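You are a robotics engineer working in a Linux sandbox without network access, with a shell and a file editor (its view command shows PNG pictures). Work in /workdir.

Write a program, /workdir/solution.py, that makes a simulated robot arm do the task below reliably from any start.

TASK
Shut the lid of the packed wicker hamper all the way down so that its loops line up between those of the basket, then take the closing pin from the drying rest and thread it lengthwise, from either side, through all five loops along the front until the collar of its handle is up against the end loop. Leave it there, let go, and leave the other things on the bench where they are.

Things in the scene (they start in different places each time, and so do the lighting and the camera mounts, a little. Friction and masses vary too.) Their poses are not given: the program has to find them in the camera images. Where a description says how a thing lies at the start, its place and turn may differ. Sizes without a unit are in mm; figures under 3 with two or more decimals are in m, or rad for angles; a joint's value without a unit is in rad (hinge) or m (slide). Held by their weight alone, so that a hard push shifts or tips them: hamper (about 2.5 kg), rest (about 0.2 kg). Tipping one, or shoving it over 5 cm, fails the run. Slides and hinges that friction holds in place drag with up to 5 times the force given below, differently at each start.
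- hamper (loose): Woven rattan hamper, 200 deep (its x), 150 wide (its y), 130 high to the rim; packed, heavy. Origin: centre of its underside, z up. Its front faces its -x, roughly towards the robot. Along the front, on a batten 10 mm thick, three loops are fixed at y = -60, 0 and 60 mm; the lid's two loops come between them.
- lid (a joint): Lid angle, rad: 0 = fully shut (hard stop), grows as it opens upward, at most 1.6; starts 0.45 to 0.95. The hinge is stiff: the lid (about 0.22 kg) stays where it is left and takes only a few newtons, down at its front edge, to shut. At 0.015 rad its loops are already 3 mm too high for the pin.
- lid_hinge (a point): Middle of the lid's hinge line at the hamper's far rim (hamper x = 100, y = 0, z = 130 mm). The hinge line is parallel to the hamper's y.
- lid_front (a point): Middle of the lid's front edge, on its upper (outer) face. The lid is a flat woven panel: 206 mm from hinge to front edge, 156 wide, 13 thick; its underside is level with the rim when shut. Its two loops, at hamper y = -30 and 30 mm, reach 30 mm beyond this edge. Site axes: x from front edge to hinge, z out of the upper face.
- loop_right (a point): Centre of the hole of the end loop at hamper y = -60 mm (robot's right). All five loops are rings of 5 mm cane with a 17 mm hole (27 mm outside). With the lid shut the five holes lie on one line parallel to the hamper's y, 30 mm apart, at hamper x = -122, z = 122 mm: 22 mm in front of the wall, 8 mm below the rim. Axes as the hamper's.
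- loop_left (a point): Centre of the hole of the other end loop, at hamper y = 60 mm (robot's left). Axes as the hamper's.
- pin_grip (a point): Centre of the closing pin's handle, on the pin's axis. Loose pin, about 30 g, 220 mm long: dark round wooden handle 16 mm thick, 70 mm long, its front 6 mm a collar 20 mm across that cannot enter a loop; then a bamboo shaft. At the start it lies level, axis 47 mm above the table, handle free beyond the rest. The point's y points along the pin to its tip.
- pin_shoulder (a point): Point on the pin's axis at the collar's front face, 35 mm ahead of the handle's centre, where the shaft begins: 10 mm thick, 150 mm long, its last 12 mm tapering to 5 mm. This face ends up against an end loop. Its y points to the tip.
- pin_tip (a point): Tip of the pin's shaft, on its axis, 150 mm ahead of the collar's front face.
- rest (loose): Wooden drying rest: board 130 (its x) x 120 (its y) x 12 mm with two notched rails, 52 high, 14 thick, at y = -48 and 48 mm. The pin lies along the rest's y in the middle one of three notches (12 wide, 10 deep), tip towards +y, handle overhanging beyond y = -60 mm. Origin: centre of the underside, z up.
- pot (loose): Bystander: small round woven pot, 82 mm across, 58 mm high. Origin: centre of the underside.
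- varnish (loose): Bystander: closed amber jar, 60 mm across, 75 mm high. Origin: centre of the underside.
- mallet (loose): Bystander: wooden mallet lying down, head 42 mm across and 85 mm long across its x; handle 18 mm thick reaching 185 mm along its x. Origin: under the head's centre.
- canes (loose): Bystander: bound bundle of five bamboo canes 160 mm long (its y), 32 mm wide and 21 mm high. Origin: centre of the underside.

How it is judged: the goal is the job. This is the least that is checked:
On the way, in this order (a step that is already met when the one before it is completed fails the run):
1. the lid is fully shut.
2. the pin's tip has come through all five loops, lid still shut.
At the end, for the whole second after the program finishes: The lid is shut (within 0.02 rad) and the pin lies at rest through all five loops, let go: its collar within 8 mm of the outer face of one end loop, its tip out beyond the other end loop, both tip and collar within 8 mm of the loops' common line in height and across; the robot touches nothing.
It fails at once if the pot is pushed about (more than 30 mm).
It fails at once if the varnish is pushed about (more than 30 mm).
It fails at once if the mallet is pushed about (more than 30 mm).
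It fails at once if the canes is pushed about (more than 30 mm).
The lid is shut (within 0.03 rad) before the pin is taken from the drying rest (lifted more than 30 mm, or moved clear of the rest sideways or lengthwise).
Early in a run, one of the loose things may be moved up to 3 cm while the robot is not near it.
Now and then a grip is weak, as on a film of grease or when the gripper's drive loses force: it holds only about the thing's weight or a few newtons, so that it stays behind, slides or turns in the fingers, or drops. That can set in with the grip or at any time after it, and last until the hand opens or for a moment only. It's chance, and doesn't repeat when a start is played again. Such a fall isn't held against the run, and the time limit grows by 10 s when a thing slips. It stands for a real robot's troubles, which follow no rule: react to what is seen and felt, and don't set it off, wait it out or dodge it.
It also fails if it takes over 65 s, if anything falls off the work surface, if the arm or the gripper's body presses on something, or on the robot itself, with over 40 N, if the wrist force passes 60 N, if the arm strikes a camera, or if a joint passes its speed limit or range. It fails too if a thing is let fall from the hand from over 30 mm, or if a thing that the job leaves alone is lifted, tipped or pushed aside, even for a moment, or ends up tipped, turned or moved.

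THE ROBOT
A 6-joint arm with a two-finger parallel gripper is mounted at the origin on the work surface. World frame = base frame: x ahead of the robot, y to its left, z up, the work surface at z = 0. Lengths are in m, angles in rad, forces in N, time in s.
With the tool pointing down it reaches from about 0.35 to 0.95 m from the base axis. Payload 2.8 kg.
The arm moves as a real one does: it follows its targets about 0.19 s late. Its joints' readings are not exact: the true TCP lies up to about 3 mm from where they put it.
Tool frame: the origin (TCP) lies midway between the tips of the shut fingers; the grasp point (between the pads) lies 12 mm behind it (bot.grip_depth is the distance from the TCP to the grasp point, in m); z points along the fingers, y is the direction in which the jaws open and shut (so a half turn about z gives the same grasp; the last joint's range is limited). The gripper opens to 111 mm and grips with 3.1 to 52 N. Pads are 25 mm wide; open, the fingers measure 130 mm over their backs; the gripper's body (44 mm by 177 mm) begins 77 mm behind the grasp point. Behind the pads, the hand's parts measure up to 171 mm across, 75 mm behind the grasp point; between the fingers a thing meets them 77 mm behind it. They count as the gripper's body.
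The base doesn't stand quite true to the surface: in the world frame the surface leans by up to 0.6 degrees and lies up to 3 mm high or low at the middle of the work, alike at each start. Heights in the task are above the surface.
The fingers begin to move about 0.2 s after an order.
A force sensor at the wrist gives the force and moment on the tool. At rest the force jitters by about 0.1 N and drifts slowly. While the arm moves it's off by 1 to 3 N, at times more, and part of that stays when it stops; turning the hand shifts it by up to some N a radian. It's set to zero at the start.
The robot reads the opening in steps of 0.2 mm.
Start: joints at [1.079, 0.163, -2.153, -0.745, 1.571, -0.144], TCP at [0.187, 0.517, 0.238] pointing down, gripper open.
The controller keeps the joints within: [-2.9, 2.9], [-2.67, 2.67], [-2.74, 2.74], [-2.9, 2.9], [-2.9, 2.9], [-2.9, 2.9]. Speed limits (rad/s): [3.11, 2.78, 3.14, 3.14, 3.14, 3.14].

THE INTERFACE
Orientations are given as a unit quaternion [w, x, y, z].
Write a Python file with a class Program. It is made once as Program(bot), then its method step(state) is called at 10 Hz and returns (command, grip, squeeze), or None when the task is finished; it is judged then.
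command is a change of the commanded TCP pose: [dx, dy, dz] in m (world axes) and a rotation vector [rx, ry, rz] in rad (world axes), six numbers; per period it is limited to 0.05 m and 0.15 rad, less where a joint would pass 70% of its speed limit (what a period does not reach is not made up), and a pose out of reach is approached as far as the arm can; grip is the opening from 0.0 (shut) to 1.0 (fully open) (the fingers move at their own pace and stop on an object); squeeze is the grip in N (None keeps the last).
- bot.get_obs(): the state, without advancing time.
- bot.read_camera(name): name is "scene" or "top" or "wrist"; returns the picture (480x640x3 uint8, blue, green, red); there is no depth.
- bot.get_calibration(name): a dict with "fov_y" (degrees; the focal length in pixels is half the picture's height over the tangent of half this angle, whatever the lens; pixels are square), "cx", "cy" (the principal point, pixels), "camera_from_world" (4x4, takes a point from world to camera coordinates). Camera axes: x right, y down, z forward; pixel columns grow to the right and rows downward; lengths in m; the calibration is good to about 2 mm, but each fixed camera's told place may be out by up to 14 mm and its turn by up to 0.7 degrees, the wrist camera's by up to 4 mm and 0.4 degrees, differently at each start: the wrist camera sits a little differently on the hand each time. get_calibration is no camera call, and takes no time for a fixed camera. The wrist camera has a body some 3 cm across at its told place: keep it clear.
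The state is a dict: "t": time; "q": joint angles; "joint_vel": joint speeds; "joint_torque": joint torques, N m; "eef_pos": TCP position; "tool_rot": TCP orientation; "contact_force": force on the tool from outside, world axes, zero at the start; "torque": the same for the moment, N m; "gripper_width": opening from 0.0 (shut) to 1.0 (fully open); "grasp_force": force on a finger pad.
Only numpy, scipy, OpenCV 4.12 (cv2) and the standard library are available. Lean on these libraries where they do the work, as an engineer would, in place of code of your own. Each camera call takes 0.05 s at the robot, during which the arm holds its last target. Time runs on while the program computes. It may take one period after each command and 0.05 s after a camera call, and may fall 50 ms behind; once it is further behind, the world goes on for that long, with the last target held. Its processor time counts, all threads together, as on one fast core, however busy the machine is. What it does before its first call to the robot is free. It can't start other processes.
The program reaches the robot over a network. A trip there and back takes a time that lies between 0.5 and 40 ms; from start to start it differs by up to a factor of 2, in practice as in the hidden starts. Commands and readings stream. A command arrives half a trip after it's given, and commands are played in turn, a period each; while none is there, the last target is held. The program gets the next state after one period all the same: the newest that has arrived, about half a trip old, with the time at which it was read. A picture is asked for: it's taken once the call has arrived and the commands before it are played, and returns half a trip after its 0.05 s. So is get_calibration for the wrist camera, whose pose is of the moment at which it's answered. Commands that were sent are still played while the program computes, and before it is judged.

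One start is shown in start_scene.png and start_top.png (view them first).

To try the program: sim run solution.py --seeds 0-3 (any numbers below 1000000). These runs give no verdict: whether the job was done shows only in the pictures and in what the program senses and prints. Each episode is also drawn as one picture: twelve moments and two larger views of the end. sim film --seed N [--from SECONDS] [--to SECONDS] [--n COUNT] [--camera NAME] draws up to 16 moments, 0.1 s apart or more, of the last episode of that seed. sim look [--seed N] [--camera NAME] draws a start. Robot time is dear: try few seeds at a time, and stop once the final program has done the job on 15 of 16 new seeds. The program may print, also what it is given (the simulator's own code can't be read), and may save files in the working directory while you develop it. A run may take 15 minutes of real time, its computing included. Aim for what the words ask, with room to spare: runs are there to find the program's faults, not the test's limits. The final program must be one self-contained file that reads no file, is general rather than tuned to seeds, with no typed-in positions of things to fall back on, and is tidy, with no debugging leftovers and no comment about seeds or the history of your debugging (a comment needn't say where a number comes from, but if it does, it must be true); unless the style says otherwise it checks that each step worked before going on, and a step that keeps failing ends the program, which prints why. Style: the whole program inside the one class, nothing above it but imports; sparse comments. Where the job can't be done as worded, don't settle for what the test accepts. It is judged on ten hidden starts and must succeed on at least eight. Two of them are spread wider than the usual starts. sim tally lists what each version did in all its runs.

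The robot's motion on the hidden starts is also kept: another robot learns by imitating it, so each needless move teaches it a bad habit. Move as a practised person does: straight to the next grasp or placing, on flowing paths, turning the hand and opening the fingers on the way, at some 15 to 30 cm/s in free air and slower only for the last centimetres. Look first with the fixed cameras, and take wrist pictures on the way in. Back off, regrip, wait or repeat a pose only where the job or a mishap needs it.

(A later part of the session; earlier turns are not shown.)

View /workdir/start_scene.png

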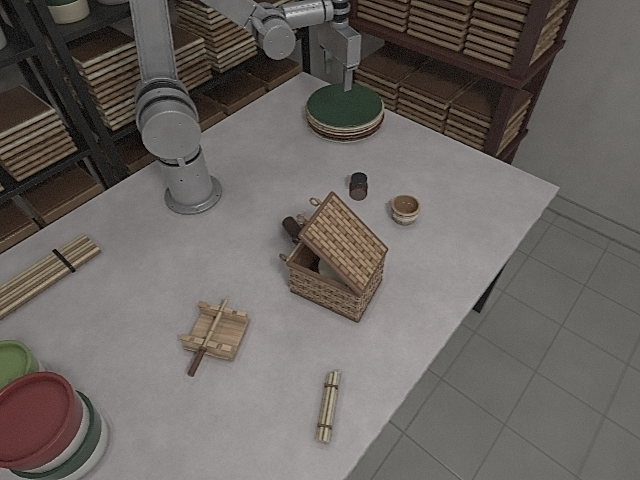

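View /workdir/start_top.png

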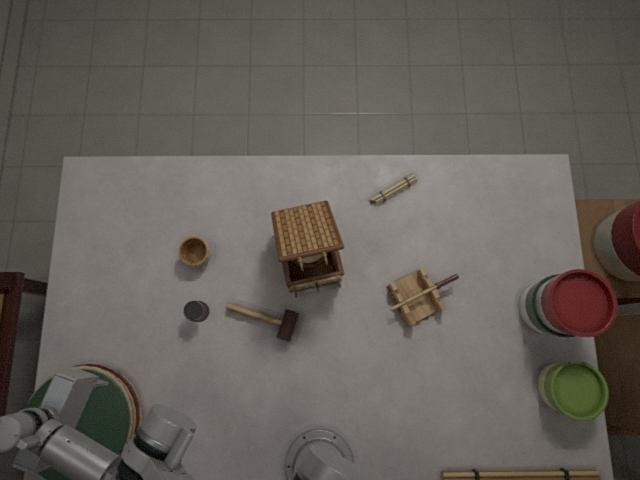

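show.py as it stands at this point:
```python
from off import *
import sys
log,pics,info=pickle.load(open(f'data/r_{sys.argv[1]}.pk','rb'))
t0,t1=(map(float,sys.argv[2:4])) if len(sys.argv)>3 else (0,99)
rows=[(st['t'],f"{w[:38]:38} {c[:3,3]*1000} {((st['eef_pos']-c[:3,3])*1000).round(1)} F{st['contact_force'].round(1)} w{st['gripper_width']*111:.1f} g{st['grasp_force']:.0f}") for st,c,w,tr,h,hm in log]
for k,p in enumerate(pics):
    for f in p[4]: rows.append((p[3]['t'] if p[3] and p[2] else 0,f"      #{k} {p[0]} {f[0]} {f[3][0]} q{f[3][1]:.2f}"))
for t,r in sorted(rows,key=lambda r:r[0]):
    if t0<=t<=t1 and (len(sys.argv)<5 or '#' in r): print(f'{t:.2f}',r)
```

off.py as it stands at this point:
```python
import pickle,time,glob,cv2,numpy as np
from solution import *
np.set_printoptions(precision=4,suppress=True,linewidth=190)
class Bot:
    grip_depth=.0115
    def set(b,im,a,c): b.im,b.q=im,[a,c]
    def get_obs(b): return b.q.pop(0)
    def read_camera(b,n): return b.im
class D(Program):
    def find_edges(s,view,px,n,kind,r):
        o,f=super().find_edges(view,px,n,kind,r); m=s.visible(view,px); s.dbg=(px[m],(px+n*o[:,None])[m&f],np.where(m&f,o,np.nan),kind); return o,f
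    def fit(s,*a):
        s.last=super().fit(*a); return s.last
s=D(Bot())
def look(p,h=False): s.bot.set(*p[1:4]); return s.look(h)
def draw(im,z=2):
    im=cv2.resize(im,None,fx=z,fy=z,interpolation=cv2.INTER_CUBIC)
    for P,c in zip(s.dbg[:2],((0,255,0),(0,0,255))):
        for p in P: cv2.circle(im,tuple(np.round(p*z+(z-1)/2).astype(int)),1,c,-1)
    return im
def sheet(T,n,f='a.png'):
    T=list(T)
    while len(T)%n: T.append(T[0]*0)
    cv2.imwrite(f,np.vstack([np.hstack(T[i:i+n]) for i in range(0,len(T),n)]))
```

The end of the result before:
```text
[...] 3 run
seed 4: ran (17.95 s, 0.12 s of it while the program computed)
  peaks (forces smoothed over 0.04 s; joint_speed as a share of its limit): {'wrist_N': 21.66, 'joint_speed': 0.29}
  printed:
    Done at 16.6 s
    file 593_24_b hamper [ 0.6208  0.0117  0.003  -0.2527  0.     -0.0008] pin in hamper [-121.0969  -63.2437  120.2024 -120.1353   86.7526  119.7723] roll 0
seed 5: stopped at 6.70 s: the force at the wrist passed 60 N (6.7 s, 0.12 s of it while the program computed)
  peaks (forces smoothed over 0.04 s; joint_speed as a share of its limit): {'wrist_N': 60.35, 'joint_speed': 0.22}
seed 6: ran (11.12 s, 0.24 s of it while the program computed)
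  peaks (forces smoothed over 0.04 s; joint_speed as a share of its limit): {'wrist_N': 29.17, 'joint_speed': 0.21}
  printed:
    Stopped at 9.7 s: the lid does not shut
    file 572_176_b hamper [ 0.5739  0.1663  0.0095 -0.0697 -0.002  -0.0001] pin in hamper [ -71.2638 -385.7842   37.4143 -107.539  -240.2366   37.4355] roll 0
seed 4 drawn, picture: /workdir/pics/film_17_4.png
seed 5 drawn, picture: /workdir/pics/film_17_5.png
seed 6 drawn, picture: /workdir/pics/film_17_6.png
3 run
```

```bash
cd /workdir; python3 show.py 572_176_b 1.5 7.5; echo; python3 show.py 589_98_b 4 16 f;echo; python3 show.py 609_99_b 5 12 f; echo;  python3 show.py 607_116_b 8 20 f
```

View /workdir/pics/film_17_5.png

```text
1.54 shut_lid/reach                         [477.6933 325.0054 328.0944] [-63.5  43.3 -16.4] F[ 1.5 -1.5  1.9] w0.4 g0
1.64 shut_lid/reach                         [500.2234 310.1144 334.8751] [-63.5  43.4 -14.5] F[-1.8  0.1  0. ] w0.4 g0
1.69       #3 wrist <genexpr> [ 0.5756  0.1733  0.002  -0.0786  0.9504 -0.    ] q0.58
1.79 shut_lid/reach                         [522.7536 295.2233 341.6558] [-55.7  38.  -12.5] F[ 0.7  1.4 -0.1] w0.4 g0
1.89 shut_lid/reach                         [545.2838 280.3323 348.4366] [-61.   41.3 -14. ] F[-1.1  1.3  0.4] w0.4 g0
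1.99 shut_lid/reach                         [566.6464 266.     355.1211] [-61.8  42.4 -13.8] F[-0.6  0.1 -0.4] w0.4 g0
2.04       #4 wrist <genexpr> [ 0.5735  0.1742  0.0049 -0.0758  0.9504 -0.0003] q0.76
2.14 shut_lid/reach                         [580.8252 251.2663 356.4918] [-46.2  37.3  -6.9] F[-0.   1.  -0.4] w0.4 g0
2.24 shut_lid/reach                         [587.7769 236.2711 352.6003] [-36.7  40.9   2. ] F[-0.7 -0.4 -0.3] w0.4 g0
2.34 shut_lid/reach                         [588.0841 221.2861 344.5811] [-20.6  42.7  13.9] F[-0.2  1.1  0.6] w0.4 g0
2.39       #5 wrist <genexpr> [ 0.5721  0.1741  0.0069 -0.0785  0.8556 -0.0004] q0.76
2.39       #5 wrist <genexpr> [ 0.5721  0.1738  0.0059 -0.0791  0.9258 -0.0015] q0.83
2.39       #5 wrist <genexpr> [ 0.5724  0.1742  0.0079 -0.0787  0.7891 -0.0006] q0.70
2.49 shut_lid/reach                         [588.3912 206.3011 336.5618] [-6.2 37.6 19.4] F[ 0.4 -1.6  0.8] w0.4 g0
2.59 shut_lid/reach                         [588.6984 191.3161 328.5426] [-1.9 40.9 24.9] F[0.4 0.3 1.4] w0.4 g0
2.69 shut_lid/reach                         [590.7046 176.1277 321.1948] [-2.  42.2 24.2] F[-0.6  0.8  0.3] w0.4 g0
2.75       #6 wrist <genexpr> [ 0.5718  0.1727  0.005  -0.0751  0.9531 -0.0037] q0.86
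2.75       #6 wrist <genexpr> [ 0.5718  0.1727  0.0049 -0.0749  0.9531 -0.0038] q0.86
2.75       #6 wrist <genexpr> [ 0.5717  0.1727  0.0051 -0.0758  0.9539 -0.0025] q0.81
2.85 shut_lid/reach                         [592.6972 161.043  313.8973] [-3.8 36.1 17.1] F[-0.8 -0.  -0.2] w0.4 g0
2.95 shut_lid/press_lid                     [581.9615 151.8613 301.4188] [ 8.3 34.3 24.3] F[-1.5  0.1 -1.2] w0.4 g0
3.05 shut_lid/press_lid                     [572.2624 152.5909 295.2966] [19.2 20.2 24.2] F[0.3 0.9 1.4] w0.4 g0
3.15 shut_lid/press_lid                     [562.2073 153.3473 288.0121] [25.5  7.3 19.9] F[0.3 2.1 0.8] w0.4 g0
3.25 shut_lid/press_lid                     [552.6668 154.0649 280.0815] [28.1  2.4 20. ] F[-0.3  4.9  9.6] w0.4 g7
3.35 shut_lid/press_lid                     [543.6838 154.7407 271.5412] [27.9  0.2 22.1] F[0.7 7.1 8. ] w0.4 g7
3.45 shut_lid/press_lid                     [535.2989 155.3714 262.4305] [26.9 -1.6 23.9] F[-0.8  6.2  9. ] w0.4 g7
3.55 shut_lid/press_lid                     [527.5497 155.9543 252.7917] [25.8 -3.3 25.6] F[-1.6  3.9  6.6] w0.4 g7
3.65 shut_lid/press_lid                     [520.471  156.4868 242.6699] [24.4 -4.8 27. ] F[-2.7  4.1  7.1] w0.4 g7
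3.75 shut_lid/press_lid                     [514.094  156.9665 232.1127] [22.5 -5.  28.1] F[-1.9  2.5  6.5] w0.4 g7
3.85 shut_lid/press_lid                     [508.4468 157.3913 221.1698] [20.7 -5.2 30.2] F[4.7 1.7 0.3] w0.4 g3
3.95 shut_lid/press_lid                     [503.5535 157.7594 209.893 ] [19.1 -5.3 34. ] F[5.2 0.7 1.5] w0.4 g3
4.05 shut_lid/press_lid                     [499.228  158.0848 198.3938] [17.6 -5.3 36.5] F[ 0.7 -1.4  4.4] w0.4 g3
4.15 shut_lid/press_lid                     [495.3895 158.3735 186.7048] [15.3 -5.3 36.5] F[-5.3 -2.   6.7] w0.4 g5
4.25 shut_lid/press_lid                     [492.3436 158.6026 174.7795] [13.3 -5.  36.7] F[-4.7 -0.9  6.7] w0.4 g4
4.35 shut_lid/press_lid                     [490.4301 158.7466 164.7541] [10.9 -4.8 35.1] F[-5.7 -0.3  6.7] w0.4 g3
4.45 shut_lid/press_lid                     [489.4869 158.8175 158.1864] [ 8.2 -4.5 29.8] F[-5.1 -0.4  5.5] w0.4 g3
4.55 shut_lid/press_lid                     [489.0017 158.854  153.9007] [ 5.9 -4.4 22.8] F[-4.9 -1.6  4.7] w0.4 g2
4.65 shut_lid/press_lid                     [488.7405 158.8737 151.1095] [ 4.3 -4.3 16.4] F[-3.7 -1.9  4.8] w0.4 g2
4.75 shut_lid/press_lid                     [488.6676 158.8792 150.2364] [ 3.1 -4.  10.5] F[-0.7 -4.5  4.2] w0.4 g2
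4.85 shut_lid/press_lid                     [488.6676 158.8792 149.2364] [ 2.3 -2.5  6.9] F[ 0.9 -2.8  3.5] w0.4 g2
4.95 shut_lid/press_lid                     [488.6676 158.8792 148.2364] [ 1.5 -1.1  5. ] F[ 1.2 -2.8  3.5] w0.4 g2
5.05 shut_lid/press_lid                     [488.6676 158.8792 147.2364] [ 1.  -0.2  4.5] F[ 1.1 -3.1  3.9] w0.4 g2
5.15 shut_lid/press_lid                     [488.6676 158.8792 146.2364] [0.8 0.2 4.3] F[ 1.7 -2.7  3.2] w0.4 g2
5.25 shut_lid/press_lid                     [488.6676 158.8792 145.2364] [0.6 0.4 4.1] F[ 1.2 -3.3  3.3] w0.4 g2
5.35 shut_lid/press_lid                     [488.6676 158.8792 144.2364] [0.5 0.4 3.8] F[ 1.7 -2.9  3.4] w0.4 g2
5.45 shut_lid/press_lid                     [488.6676 158.8792 143.2364] [0.3 0.4 3.6] F[ 1.9 -3.   3.9] w0.4 g2
5.55 shut_lid/press_lid                     [488.6676 158.8792 142.2364] [0.3 0.4 3.5] F[ 1.5 -3.2  4.6] w0.4 g2
5.65 shut_lid/press_lid                     [488.6676 158.8792 143.5803] [0.3 0.4 1.2] F[-7.  -4.8 15.6] w0.4 g8
5.75 shut_lid/reach                         [488.6676 158.8792 152.1535] [ 0.8  0.8 -7.5] F[-8.9 -2.3 21.1] w0.4 g10
5.80       #7 wrist shut_lid [ 0.5683  0.1701  0.0033 -0.0313 -0.0436  0.0001] q0.12
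5.90 shut_lid/reach                         [488.6676 158.8792 157.7652] [  0.9   0.9 -13.1] F[-8.4 -3.1 21.1] w0.4 g10
6.00 shut_lid/reach                         [488.6676 158.8792 158.5803] [ -0.3   0.7 -13.7] F[4.4 1.2 5.3] w0.4 g3
6.10 shut_lid/press_lid                     [486.0037 152.6446 150.0655] [-1.4  6.3 -3.5] F[-1.3 -0.2  0.3] w0.4 g0
6.15       #8 wrist <genexpr> [ 0.5698  0.1669  0.0041 -0.0745 -0.0364 -0.    ] q0.17
6.15       #8 wrist <genexpr> [ 0.5706  0.167   0.0043 -0.0673 -0.0067 -0.0001] q0.17
6.15       #8 wrist <genexpr> [ 0.5731  0.166   0.0044 -0.0626  0.0622 -0.0002] q0.17
6.30 shut_lid/press_lid                     [485.8766 152.6486 148.5768] [1.3 6.7 8.3] F[0.  0.2 1.2] w0.4 g0
6.40 shut_lid/press_lid                     [485.8766 152.6486 147.5768] [2.  6.9 9.8] F[-0.8  0.8  0.3] w0.4 g0
6.50 shut_lid/press_lid                     [485.8766 152.6486 146.5768] [2.5 5.5 9.2] F[-0.5  0.4 -0.1] w0.4 g0
6.60 shut_lid/press_lid                     [485.8766 152.6486 145.5768] [0.9 3.4 5.7] F[-0.3 -0.9 -0.5] w0.4 g0
6.70 shut_lid/press_lid                     [485.8766 152.6486 144.5768] [0.4 2.  4. ] F[-0.3  0.3 -0.6] w0.4 g0
6.80 shut_lid/press_lid                     [485.8766 152.6486 143.5768] [0.4 1.2 3.8] F[0.1 0.2 0.4] w0.4 g0
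6.90 shut_lid/press_lid                     [485.8766 152.6486 142.5768] [0.4 0.8 3.7] F[-0.3 -0.2  0.3] w0.4 g0
7.00 shut_lid/press_lid                     [485.8766 152.6486 141.5768] [0.3 0.6 3.7] F[-0.6  0.1  0.3] w0.4 g0
7.10 shut_lid/press_lid                     [485.8766 152.6486 143.6366] [0.9 0.7 1.2] F[-8.4 -0.7 14.5] w0.4 g7
7.20 shut_lid/reach                         [485.8766 152.6486 152.2099] [ 1.5  0.8 -7.5] F[-8.4 -1.1 19.1] w0.4 g9
7.25       #9 wrist shut_lid [ 0.571   0.1665  0.007  -0.0673  0.0029 -0.0003] q0.17
7.35 shut_lid/reach                         [485.8766 152.6486 157.8216] [  1.6   0.8 -13.1] F[-9.  -1.1 19.9] w0.4 g10
7.45 shut_lid/reach                         [485.8766 152.6486 158.6366] [  0.    0.5 -13.6] F[2.7 0.7 4.2] w0.4 g2

5.91       #8 wrist shut_lid [ 0.5866  0.0785 -0.0022 -0.3532 -0.0461  0.0004] q0.23
6.26       #9 wrist <genexpr> [ 0.5883  0.0774  0.0026 -0.3085 -0.0846 -0.0001] q0.63
6.26       #9 wrist <genexpr> [ 0.589   0.0768  0.0026 -0.3108  0.0007 -0.0008] q0.88
6.26       #9 wrist <genexpr> [ 0.5889  0.0768  0.0026 -0.3108  0.0007 -0.0008] q0.88
7.52       #10 wrist shut_lid [ 0.5821  0.088   0.0033 -0.3136  0.     -0.001 ] q0.87
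8.97       #11 scene sight_hamper [ 0.5843  0.0828  0.0033 -0.3146 -0.     -0.001 ] q0.76
9.02       #12 wrist track_pin [ 0.5856 -0.2337  0.0395  2.1163 -0.0007] q0.36
9.02       #12 wrist track_pin [ 0.5752 -0.2372  0.0463  2.0955  0.0011] q0.58
9.97       #13 wrist track_pin [ 0.5835 -0.227   0.0473  2.1078 -0.    ] q0.33
9.97       #13 wrist track_pin [ 0.5757 -0.2346  0.0511  2.1036  0.0018] q0.69
10.32       #14 wrist track_pin [ 0.5753 -0.2347  0.0512  2.1005  0.0041] q0.72
11.68       #15 wrist grip [ 0.0024  0.0009  0.0107 -0.0055  0.0063] q0.89
11.68       #15 wrist grip [ 0.0024  0.0009  0.0105 -0.0063  0.0134] q0.89
12.12       #16 wrist check_grip [ 0.0024  0.0009  0.0105 -0.0064  0.017 ] q0.76
12.47       #17 scene sight_hamper [ 0.5757  0.0939  0.0033 -0.3166  0.     -0.001 ] q0.74
12.53       #18 wrist check_grip [ 0.0025  0.001   0.0107 -0.006   0.0146] q0.63
12.53       #18 wrist check_grip [ 0.0024  0.0009  0.0106 -0.0058  0.0156] q0.63
12.53       #18 wrist check_grip [ 0.0025  0.001   0.0109 -0.0052  0.0056] q0.63
12.53       #18 wrist check_grip [ 0.0029  0.0002  0.008  -0.0112  0.1687] q0.50
12.53       #18 wrist check_grip [ 0.0075 -0.0002  0.0112 -0.0104  0.4192] q0.43
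12.53       #18 wrist check_grip [ 0.0056 -0.0006  0.0095 -0.0158  0.6296] q0.35
12.53       #18 wrist check_grip [ 0.0011 -0.001   0.0041 -0.01    1.0305] q0.14
12.53       #18 wrist check_grip [ 0.0053 -0.0002  0.0115 -0.0067  1.224 ] q0.11
12.94       #19 wrist check_grip [ 0.0025  0.001   0.0106 -0.0074  0.0151] q0.83
13.40       #20 wrist check_grip [ 0.0024  0.0008  0.0107 -0.0054  0.0116] q0.89
13.85       #21 wrist check_grip [ 0.0024  0.0008  0.0107 -0.0046  0.0104] q0.93
14.20       #22 wrist check_grip [ 0.0025  0.0008  0.0108 -0.005   0.009 ] q0.89
14.55       #23 wrist check_grip [ 0.0025  0.0008  0.0109 -0.0054  0.004 ] q0.80
15.01       #24 wrist check_grip [ 0.0025  0.0007  0.011  -0.0047  0.0014] q0.85
15.46       #25 wrist check_grip [ 0.0025  0.0008  0.011  -0.0048  0.0002] q0.87
15.91       #26 wrist remeasure_hamper [ 0.5894  0.0764  0.0031 -0.3126  0.0003 -0.0012] q0.89

5.42       #7 wrist shut_lid [ 0.6313  0.0784  0.0032  0.2683  0.     -0.0006] q0.88
7.17       #8 scene sight_hamper [ 0.6416  0.0782  0.0032  0.283   0.0001 -0.0006] q0.75
7.22       #9 wrist track_pin [ 0.4909 -0.4052  0.0468  1.6272  0.    ] q0.13
7.22       #9 wrist track_pin [ 0.4916 -0.4326  0.0465  1.56    0.0009] q0.59
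8.07       #10 wrist track_pin [ 0.4908 -0.4109  0.0454  1.6459  0.0001] q0.18
8.07       #10 wrist track_pin [ 0.4921 -0.4307  0.0499  1.5655  0.0023] q0.52
9.72       #11 wrist <genexpr> [ 0.4947 -0.4154  0.02    1.563   0.0909] q0.40
9.72       #11 wrist <genexpr> [ 0.4933 -0.4413  0.0322  1.557   0.175 ] q0.73
9.72       #11 wrist <genexpr> [ 0.4957 -0.4605  0.0037  1.5683  0.0077] q0.59
9.72       #11 wrist <genexpr> [ 0.4931 -0.4399  0.0344  1.5516  0.2192] q0.69
9.72       #11 wrist <genexpr> [ 0.4913 -0.4316  0.0506  1.5556  0.0392] q0.66
9.72       #11 wrist <genexpr> [ 0.4918 -0.4342  0.0457  1.567   0.0748] q0.55
9.72       #11 wrist <genexpr> [ 0.4914 -0.4319  0.0501  1.5682  0.0515] q0.56
9.72       #11 wrist <genexpr> [ 0.488  -0.4141  0.0763  1.5203  0.4459] q0.45
9.72       #11 wrist <genexpr> [ 0.4914 -0.4315  0.051   1.557   0.0334] q0.68
9.72       #11 wrist <genexpr> [ 0.4892 -0.4222  0.064   1.5131  0.5043] q0.56
10.09       #12 wrist track_pin [ 0.4923 -0.4364  0.0415  1.5541  0.1233] q0.65
10.09       #12 wrist track_pin [ 0.4916 -0.4335  0.0471  1.5527  0.0721] q0.64
10.45       #13 wrist track_pin [ 0.4918 -0.4309  0.0514  1.5628  0.0294] q0.68
10.80       #14 wrist track_pin [ 0.4921 -0.4302  0.0517  1.5652  0.0291] q0.74
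11.15       #15 wrist track_pin [ 0.4922 -0.4296  0.0521  1.566   0.018 ] q0.73

9.38       #12 wrist grip [ 0.0034  0.0005  0.0137 -0.0017  0.0069] q0.81
9.38       #12 wrist grip [ 0.0033  0.0005  0.0136 -0.0017  0.0154] q0.81
9.83       #13 wrist check_grip [ 0.0034  0.0008  0.0138 -0.0036  0.0165] q0.74
10.18       #14 scene sight_hamper [ 0.6143  0.1287  0.004  -0.2537  0.0001 -0.0017] q0.74
10.23       #15 wrist check_grip [ 0.0011  0.0009  0.0183  0.0019 -0.0466] q0.62
10.23       #15 wrist check_grip [-0.0036  0.0004  0.0099  0.0037  0.0547] q0.54
10.23       #15 wrist check_grip [-0.0072  0.0005  0.0116  0.0067 -0.1553] q0.42
10.23       #15 wrist check_grip [ 0.0017  0.0006  0.0126 -0.0025  0.2597] q0.83
10.23       #15 wrist check_grip [ 0.0036  0.0003  0.0136 -0.0051  0.3724] q0.72
10.23       #15 wrist check_grip [-0.0003 -0.0002  0.0101 -0.0068  0.6711] q0.46
10.23       #15 wrist check_grip [ 0.0044 -0.0008  0.0146 -0.0079  1.0243] q0.39
10.23       #15 wrist check_grip [ 0.0034  0.0004  0.0172 -0.0019  1.2902] q0.13
15.23       #16 wrist <genexpr> [ 0.3815 -0.2586  0.0168  1.32    0.0986] q0.85
15.23       #16 wrist <genexpr> [ 0.3816 -0.2586  0.0168  1.3203  0.0975] q0.83
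15.23       #16 wrist <genexpr> [ 0.3814 -0.2599  0.0086  1.32   -0.3478] q0.64
15.23       #16 wrist <genexpr> [ 0.3816 -0.2586  0.017   1.3201  0.1024] q0.84
15.23       #16 wrist <genexpr> [ 0.3816 -0.2586  0.0171  1.3199  0.0989] q0.85
15.23       #16 wrist <genexpr> [ 0.3816 -0.2588  0.0166  1.2993  0.092 ] q0.81
15.23       #16 wrist <genexpr> [ 0.3816 -0.2585  0.0172  1.32    0.1046] q0.84
15.23       #16 wrist <genexpr> [ 0.3816 -0.2532  0.0447  1.3087  0.3218] q0.65
15.23       #16 wrist <genexpr> [ 0.3816 -0.2585  0.0173  1.32    0.098 ] q0.84
15.23       #16 wrist <genexpr> [ 0.3817 -0.257   0.0287  1.315   0.4081] q0.72
15.62       #17 wrist track_pin [ 0.382  -0.259   0.0165  1.2996  0.095 ] q0.86
15.62       #17 wrist track_pin [ 0.382  -0.259   0.0165  1.2998  0.0939] q0.86
15.98       #18 wrist track_pin [ 0.3812 -0.259   0.0144  1.302   0.1018] q0.77
16.33       #19 wrist track_pin [ 0.3811 -0.2579  0.0161  1.3118  0.0662] q0.72
16.68       #20 wrist track_pin [ 0.3811 -0.2575  0.0167  1.3057  0.0597] q0.83
18.23       #21 wrist grip [ 0.0021  0.0006  0.0054 -0.0069  0.0624] q0.70
18.23       #21 wrist grip [ 0.0021  0.0006  0.0055 -0.0075  0.0611] q0.72
18.58       #22 wrist check_grip [ 0.0022  0.0011  0.0056 -0.0083  0.0557] q0.81
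19.04       #23 scene sight_hamper [ 0.6142  0.1286  0.004  -0.2532  0.0001 -0.0017] q0.74
19.09       #24 wrist check_grip [ 0.0021  0.0007  0.0055 -0.0044  0.0631] q0.93
19.44       #25 wrist check_grip [ 0.0022  0.0008  0.0056 -0.0042  0.0621] q0.93
19.79       #26 wrist check_grip [ 0.0022  0.0008  0.0055 -0.0045  0.0638] q0.91
```

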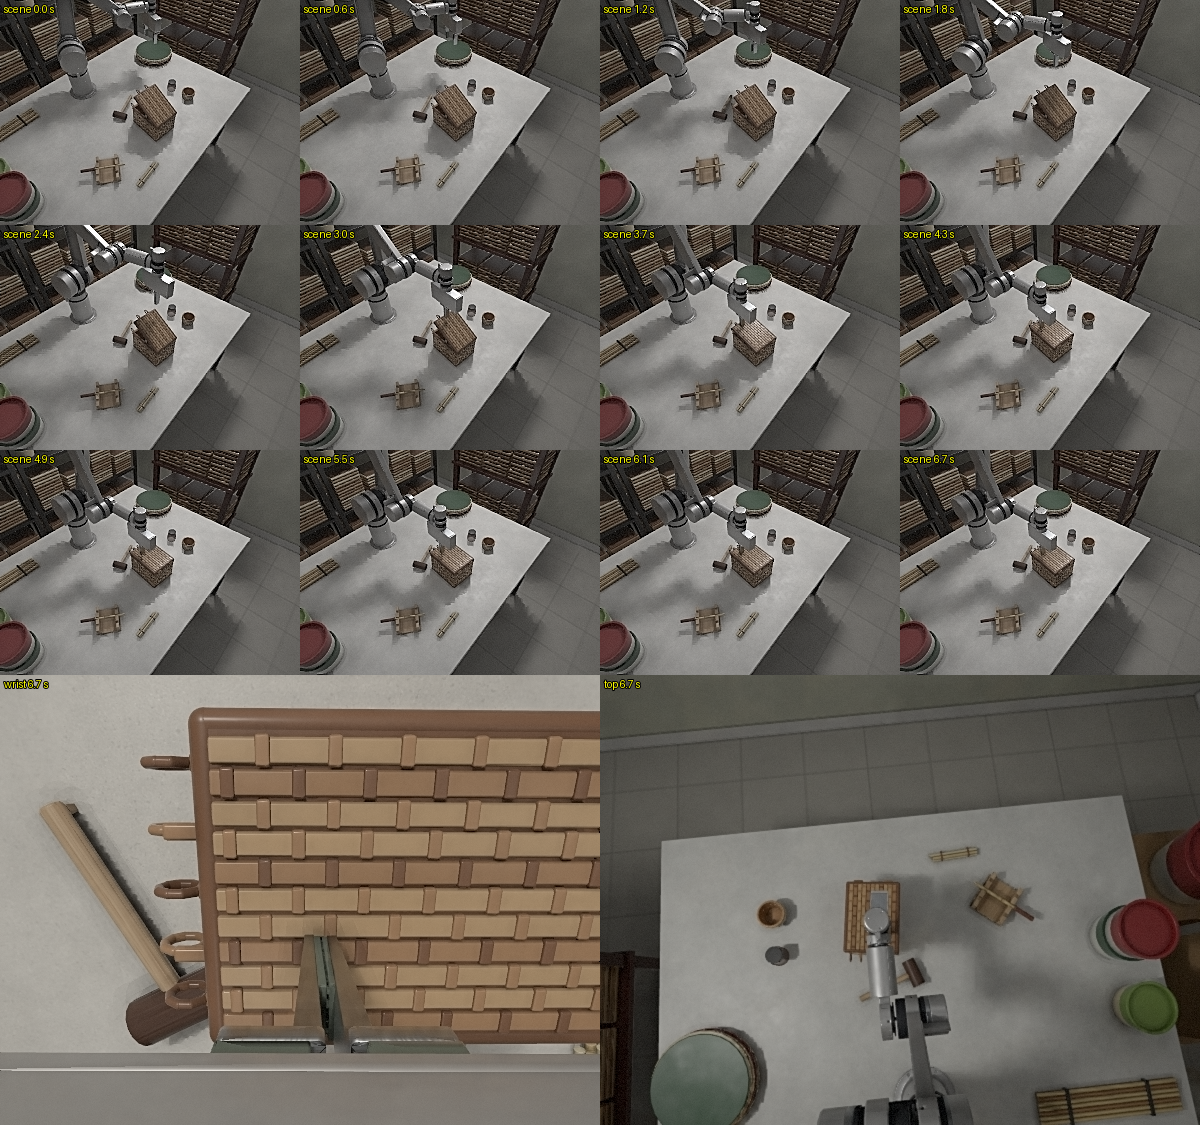

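```bash
cd /workdir; python3 show.py 589_98_b 2.5 8; cat >> off.py <<'E'
def load(n):
    log,pics,info=pickle.load(open(f'data/r_{n}.pk','rb'));s.lens=info['lens'];s.mount=info['mount'];s.hamper=info['hamper'].copy();return log,pics,info
def view(p,fp=False):
    if p[0]!='wrist': return s.make_view(p[1],p[5],p[5]['camera_from_world'])
    s.bot.set(*p[1:4]); return s.look(fp)
E
cat > t6.py <<'E'
from off import *
T=[]
for n,ks in (('572_176_b',(6,7,8)),('589_98_b',(8,9,10,11,17,13)),('609_99_b',(9,10,11))):
    log,pics,info=load(n)
    for k in ks:
        p=pics[k];v=view(p);f=max(p[4],key=lambda f:f[3][1])
        if 'hamper' in f[1]: s.fit_hamper(v,f[3][0],(1e-6,)*6,(3,))
        else: s.fit_pin(v,f[3][0],(1e-6,)*5,(3,))
        T.append(draw(p[1],1))
sheet(T,3)
E
python3 t6.py
```

View /workdir/a.png

```text
2.55 shut_lid/reach                         [605.1014 154.1923 346.3691] [-29.2  41.4   3.7] F[0. 0. 0.] w0.4 g0
2.65 shut_lid/reach                         [603.4477 139.0586 338.8055] [-15.   43.2  12.6] F[0.6 0.3 0.4] w0.4 g0
2.75 shut_lid/reach                         [600.4757 124.3771 330.7686] [-2.6 42.6 18.7] F[ 1.3  1.6 -0.8] w0.4 g0
2.81       #6 wrist <genexpr> [ 0.587   0.093   0.0052 -0.2897  0.8669  0.0008] q0.85
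2.81       #6 wrist <genexpr> [ 0.587   0.093   0.0051 -0.2898  0.8669  0.0008] q0.86
2.81       #6 wrist <genexpr> [ 0.587   0.093   0.0052 -0.2898  0.8669  0.0009] q0.85
2.91 shut_lid/reach                         [597.5038 109.6957 322.7317] [ 6.6 35.3 21.5] F[ 0.9 -0.6  0.6] w0.4 g0
3.01 shut_lid/reach                         [594.5318  95.0142 314.6948] [ 8.4 39.2 21.7] F[-1.7 -1.4  0.6] w0.4 g0
3.11 shut_lid/reach                         [591.6794  80.5078 306.6126] [ 8.4 40.4 19.3] F[ 1.2  1.7 -0.4] w0.4 g0
3.16       #7 wrist <genexpr> [ 0.5879  0.092   0.0031 -0.2875  0.8566 -0.0029] q0.75
3.16       #7 wrist <genexpr> [ 0.5876  0.0922  0.0037 -0.2884  0.8603 -0.002 ] q0.68
3.16       #7 wrist <genexpr> [ 0.5871  0.0926  0.0047 -0.2888  0.8663 -0.0011] q0.79
3.26 shut_lid/press_lid                     [579.293   74.0705 292.1448] [16.7 27.2 24.1] F[0.6 0.3 0.2] w0.4 g0
3.36 shut_lid/press_lid                     [570.5362  76.6718 285.1939] [23.3 13.6 26.5] F[ 0.2 -1.3  0.1] w0.4 g0
3.46 shut_lid/press_lid                     [561.5399  79.3442 277.0548] [25.5  1.5 24.5] F[ 0.2 -0.2  0.4] w0.4 g0
3.56 shut_lid/press_lid                     [553.093   81.8535 268.3188] [24.7 -4.8 23. ] F[ 0.6 -1.8 -0.9] w0.4 g0
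3.66 shut_lid/press_lid                     [545.2334  84.1882 259.0263] [25.1 -6.6 26. ] F[2.9 2.9 3.6] w0.4 g2
3.76 shut_lid/press_lid                     [537.9964  86.338  249.2206] [24.1 -8.7 27.9] F[3.2 3.1 5.4] w0.4 g2
3.86 shut_lid/press_lid                     [531.4144  88.2933 238.9474] [ 22.7 -10.2  29.4] F[2.1 2.9 5.3] w0.4 g2
3.96 shut_lid/press_lid                     [525.5165  90.0453 228.2553] [ 20.8 -10.1  30.7] F[0.3 3.6 5.4] w0.4 g2
4.06 shut_lid/press_lid                     [520.3282  91.5866 217.1947] [19.2 -9.6 33.8] F[ 5.2 -0.2  2.8] w0.4 g2
4.16 shut_lid/press_lid                     [515.8717  92.9104 205.8179] [17.7 -9.2 37.4] F[ 3.8 -3.1  2.4] w0.4 g2
4.26 shut_lid/press_lid                     [511.8039  94.1188 194.2758] [15.9 -8.6 38.6] F[-1.4 -1.2  7. ] w0.4 g2
4.36 shut_lid/press_lid                     [508.3674  95.1396 182.5014] [14.2 -8.  38.8] F[-2.3 -0.   4.8] w0.4 g2
4.46 shut_lid/press_lid                     [505.6979  95.9326 170.5093] [12.4 -7.4 39.1] F[-1.5  0.9  5. ] w0.4 g2
4.56 shut_lid/press_lid                     [504.2726  96.356  161.8725] [10.  -6.6 36. ] F[-1.9  1.7  4.5] w0.4 g2
4.66 shut_lid/press_lid                     [503.5597  96.5678 156.2244] [ 7.5 -5.8 29.8] F[-2.1 -0.5  4.9] w0.4 g2
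4.76 shut_lid/press_lid                     [503.187   96.6785 152.5419] [ 5.2 -5.2 22.5] F[-3.3  0.1  5. ] w0.4 g2
4.86 shut_lid/press_lid                     [502.9832  96.7391 150.1444] [ 3.7 -4.7 16.3] F[-2.6 -0.7  4.3] w0.4 g2
4.96 shut_lid/press_lid                     [502.9832  96.7391 149.1444] [ 2.7 -3.6 11.1] F[-0.5 -3.5  4.3] w0.4 g2
5.06 shut_lid/press_lid                     [502.9832  96.7391 148.1444] [ 2.  -2.1  7.4] F[ 1.3 -3.7  3.3] w0.4 g2
5.16 shut_lid/press_lid                     [502.9832  96.7391 147.1444] [ 1.2 -0.9  5.2] F[ 0.5 -3.7  2.8] w0.4 g2
5.26 shut_lid/press_lid                     [502.9832  96.7391 146.1444] [ 0.9 -0.1  4.6] F[ 1.4 -3.8  4.2] w0.4 g2
5.36 shut_lid/press_lid                     [502.9832  96.7391 145.1444] [0.7 0.2 4.3] F[ 1.5 -2.7  4.2] w0.4 g2
5.46 shut_lid/press_lid                     [502.9832  96.7391 144.1444] [0.6 0.3 4. ] F[ 1.2 -3.4  4.1] w0.4 g2
5.56 shut_lid/press_lid                     [502.9832  96.7391 143.1444] [0.4 0.4 3.7] F[ 1.8 -3.1  4.3] w0.4 g2
5.66 shut_lid/press_lid                     [502.9832  96.7391 142.1444] [0.3 0.4 3.6] F[ 1.5 -2.6  4.1] w0.4 g2
5.76 shut_lid/press_lid                     [502.9832  96.7391 143.709 ] [0.5 0.5 1.2] F[-7.  -1.6 18.7] w0.4 g9
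5.86 shut_lid/reach                         [502.9832  96.7391 152.2823] [ 1.1  0.8 -7.4] F[-7.9 -0.5 22.2] w0.4 g11
5.91       #8 wrist shut_lid [ 0.5866  0.0785 -0.0022 -0.3532 -0.0461  0.0004] q0.23
6.01 shut_lid/reach                         [502.9832  96.7391 157.894 ] [  1.2   0.8 -13. ] F[-7.9 -1.1 22.6] w0.4 g11
6.11 shut_lid/reach                         [502.9832  96.7391 158.709 ] [ -0.2   0.7 -13.7] F[4.9 0.3 6. ] w0.4 g3
6.21 shut_lid/press_lid                     [505.5868  82.526  154.7465] [-6.7 14.9 -8.1] F[-0.7 -0.5 -0.3] w0.4 g0
6.26       #9 wrist <genexpr> [ 0.5883  0.0774  0.0026 -0.3085 -0.0846 -0.0001] q0.63
6.26       #9 wrist <genexpr> [ 0.589   0.0768  0.0026 -0.3108  0.0007 -0.0008] q0.88
6.26       #9 wrist <genexpr> [ 0.5889  0.0768  0.0026 -0.3108  0.0007 -0.0008] q0.88
6.36 shut_lid/press_lid                     [505.1805  82.6565 150.8227] [-4.4 14.8  4.5] F[-0.2 -0.2  0.3] w0.4 g0
6.46 shut_lid/press_lid                     [504.9597  82.7274 148.2678] [-2.5 11.9  8.6] F[-0.3  0.2 -0.6] w0.4 g0
6.56 shut_lid/press_lid                     [504.9258  82.7384 147.8352] [-1.1  6.2  8. ] F[-1.7 -1.4 -0.3] w0.4 g0
6.66 shut_lid/press_lid                     [504.9258  82.7384 146.8352] [1.2 3.  6.8] F[0.9 0.2 0.1] w0.4 g0
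6.76 shut_lid/press_lid                     [504.9258  82.7384 145.8352] [2.  1.6 5. ] F[-0.4  0.   0. ] w0.4 g0
6.86 shut_lid/press_lid                     [504.9258  82.7384 144.8352] [2.2 1.1 4.7] F[-0.2  0.   0.3] w0.4 g0
6.96 shut_lid/press_lid                     [504.9258  82.7384 143.8352] [1.4 0.8 4.3] F[-0.5  0.1  0.2] w0.4 g0
7.06 shut_lid/press_lid                     [504.9258  82.7384 142.8352] [0.9 0.6 4.1] F[-0.3  0.   0.2] w0.4 g0
7.16 shut_lid/press_lid                     [504.9258  82.7384 141.8352] [0.6 0.6 3.8] F[-0.   0.8  0.8] w0.4 g0
7.26 shut_lid/press_lid                     [504.9258  82.7384 140.8352] [1.  0.5 4.2] F[-6.3  0.6 12.8] w0.4 g6
7.36 shut_lid/press_lid                     [504.9258  82.7384 143.7716] [1.8 0.5 1.2] F[-7.5  0.1 18.4] w0.4 g9
7.46 pick_pin/reach                         [504.9258  82.7384 152.7716] [ 2.5  0.5 -7.9] F[-8.2  0.4 24.1] w0.4 g12
7.52       #10 wrist shut_lid [ 0.5821  0.088   0.0033 -0.3136  0.     -0.001 ] q0.87
7.67 pick_pin/reach                         [504.9258  82.7384 170.7716] [  2.5   0.5 -25.9] F[-7.   0.3 21.3] w0.4 g11
7.77 pick_pin/reach                         [506.1922  76.7545 183.4458] [ -1.5   6.5 -38.3] F[3.5 0.6 4.5] w0.4 g2
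7.87 pick_pin/reach                         [508.6902  64.9509 190.5332] [ -8.9  18.1 -40. ] F[-0.1  0.5 -0.4] w0.4 g0
7.97 pick_pin/reach                         [512.3822  47.5053 191.7719] [-10.4  32.8 -26. ] F[-0.3  0.8  0.5] w0.4 g0
```

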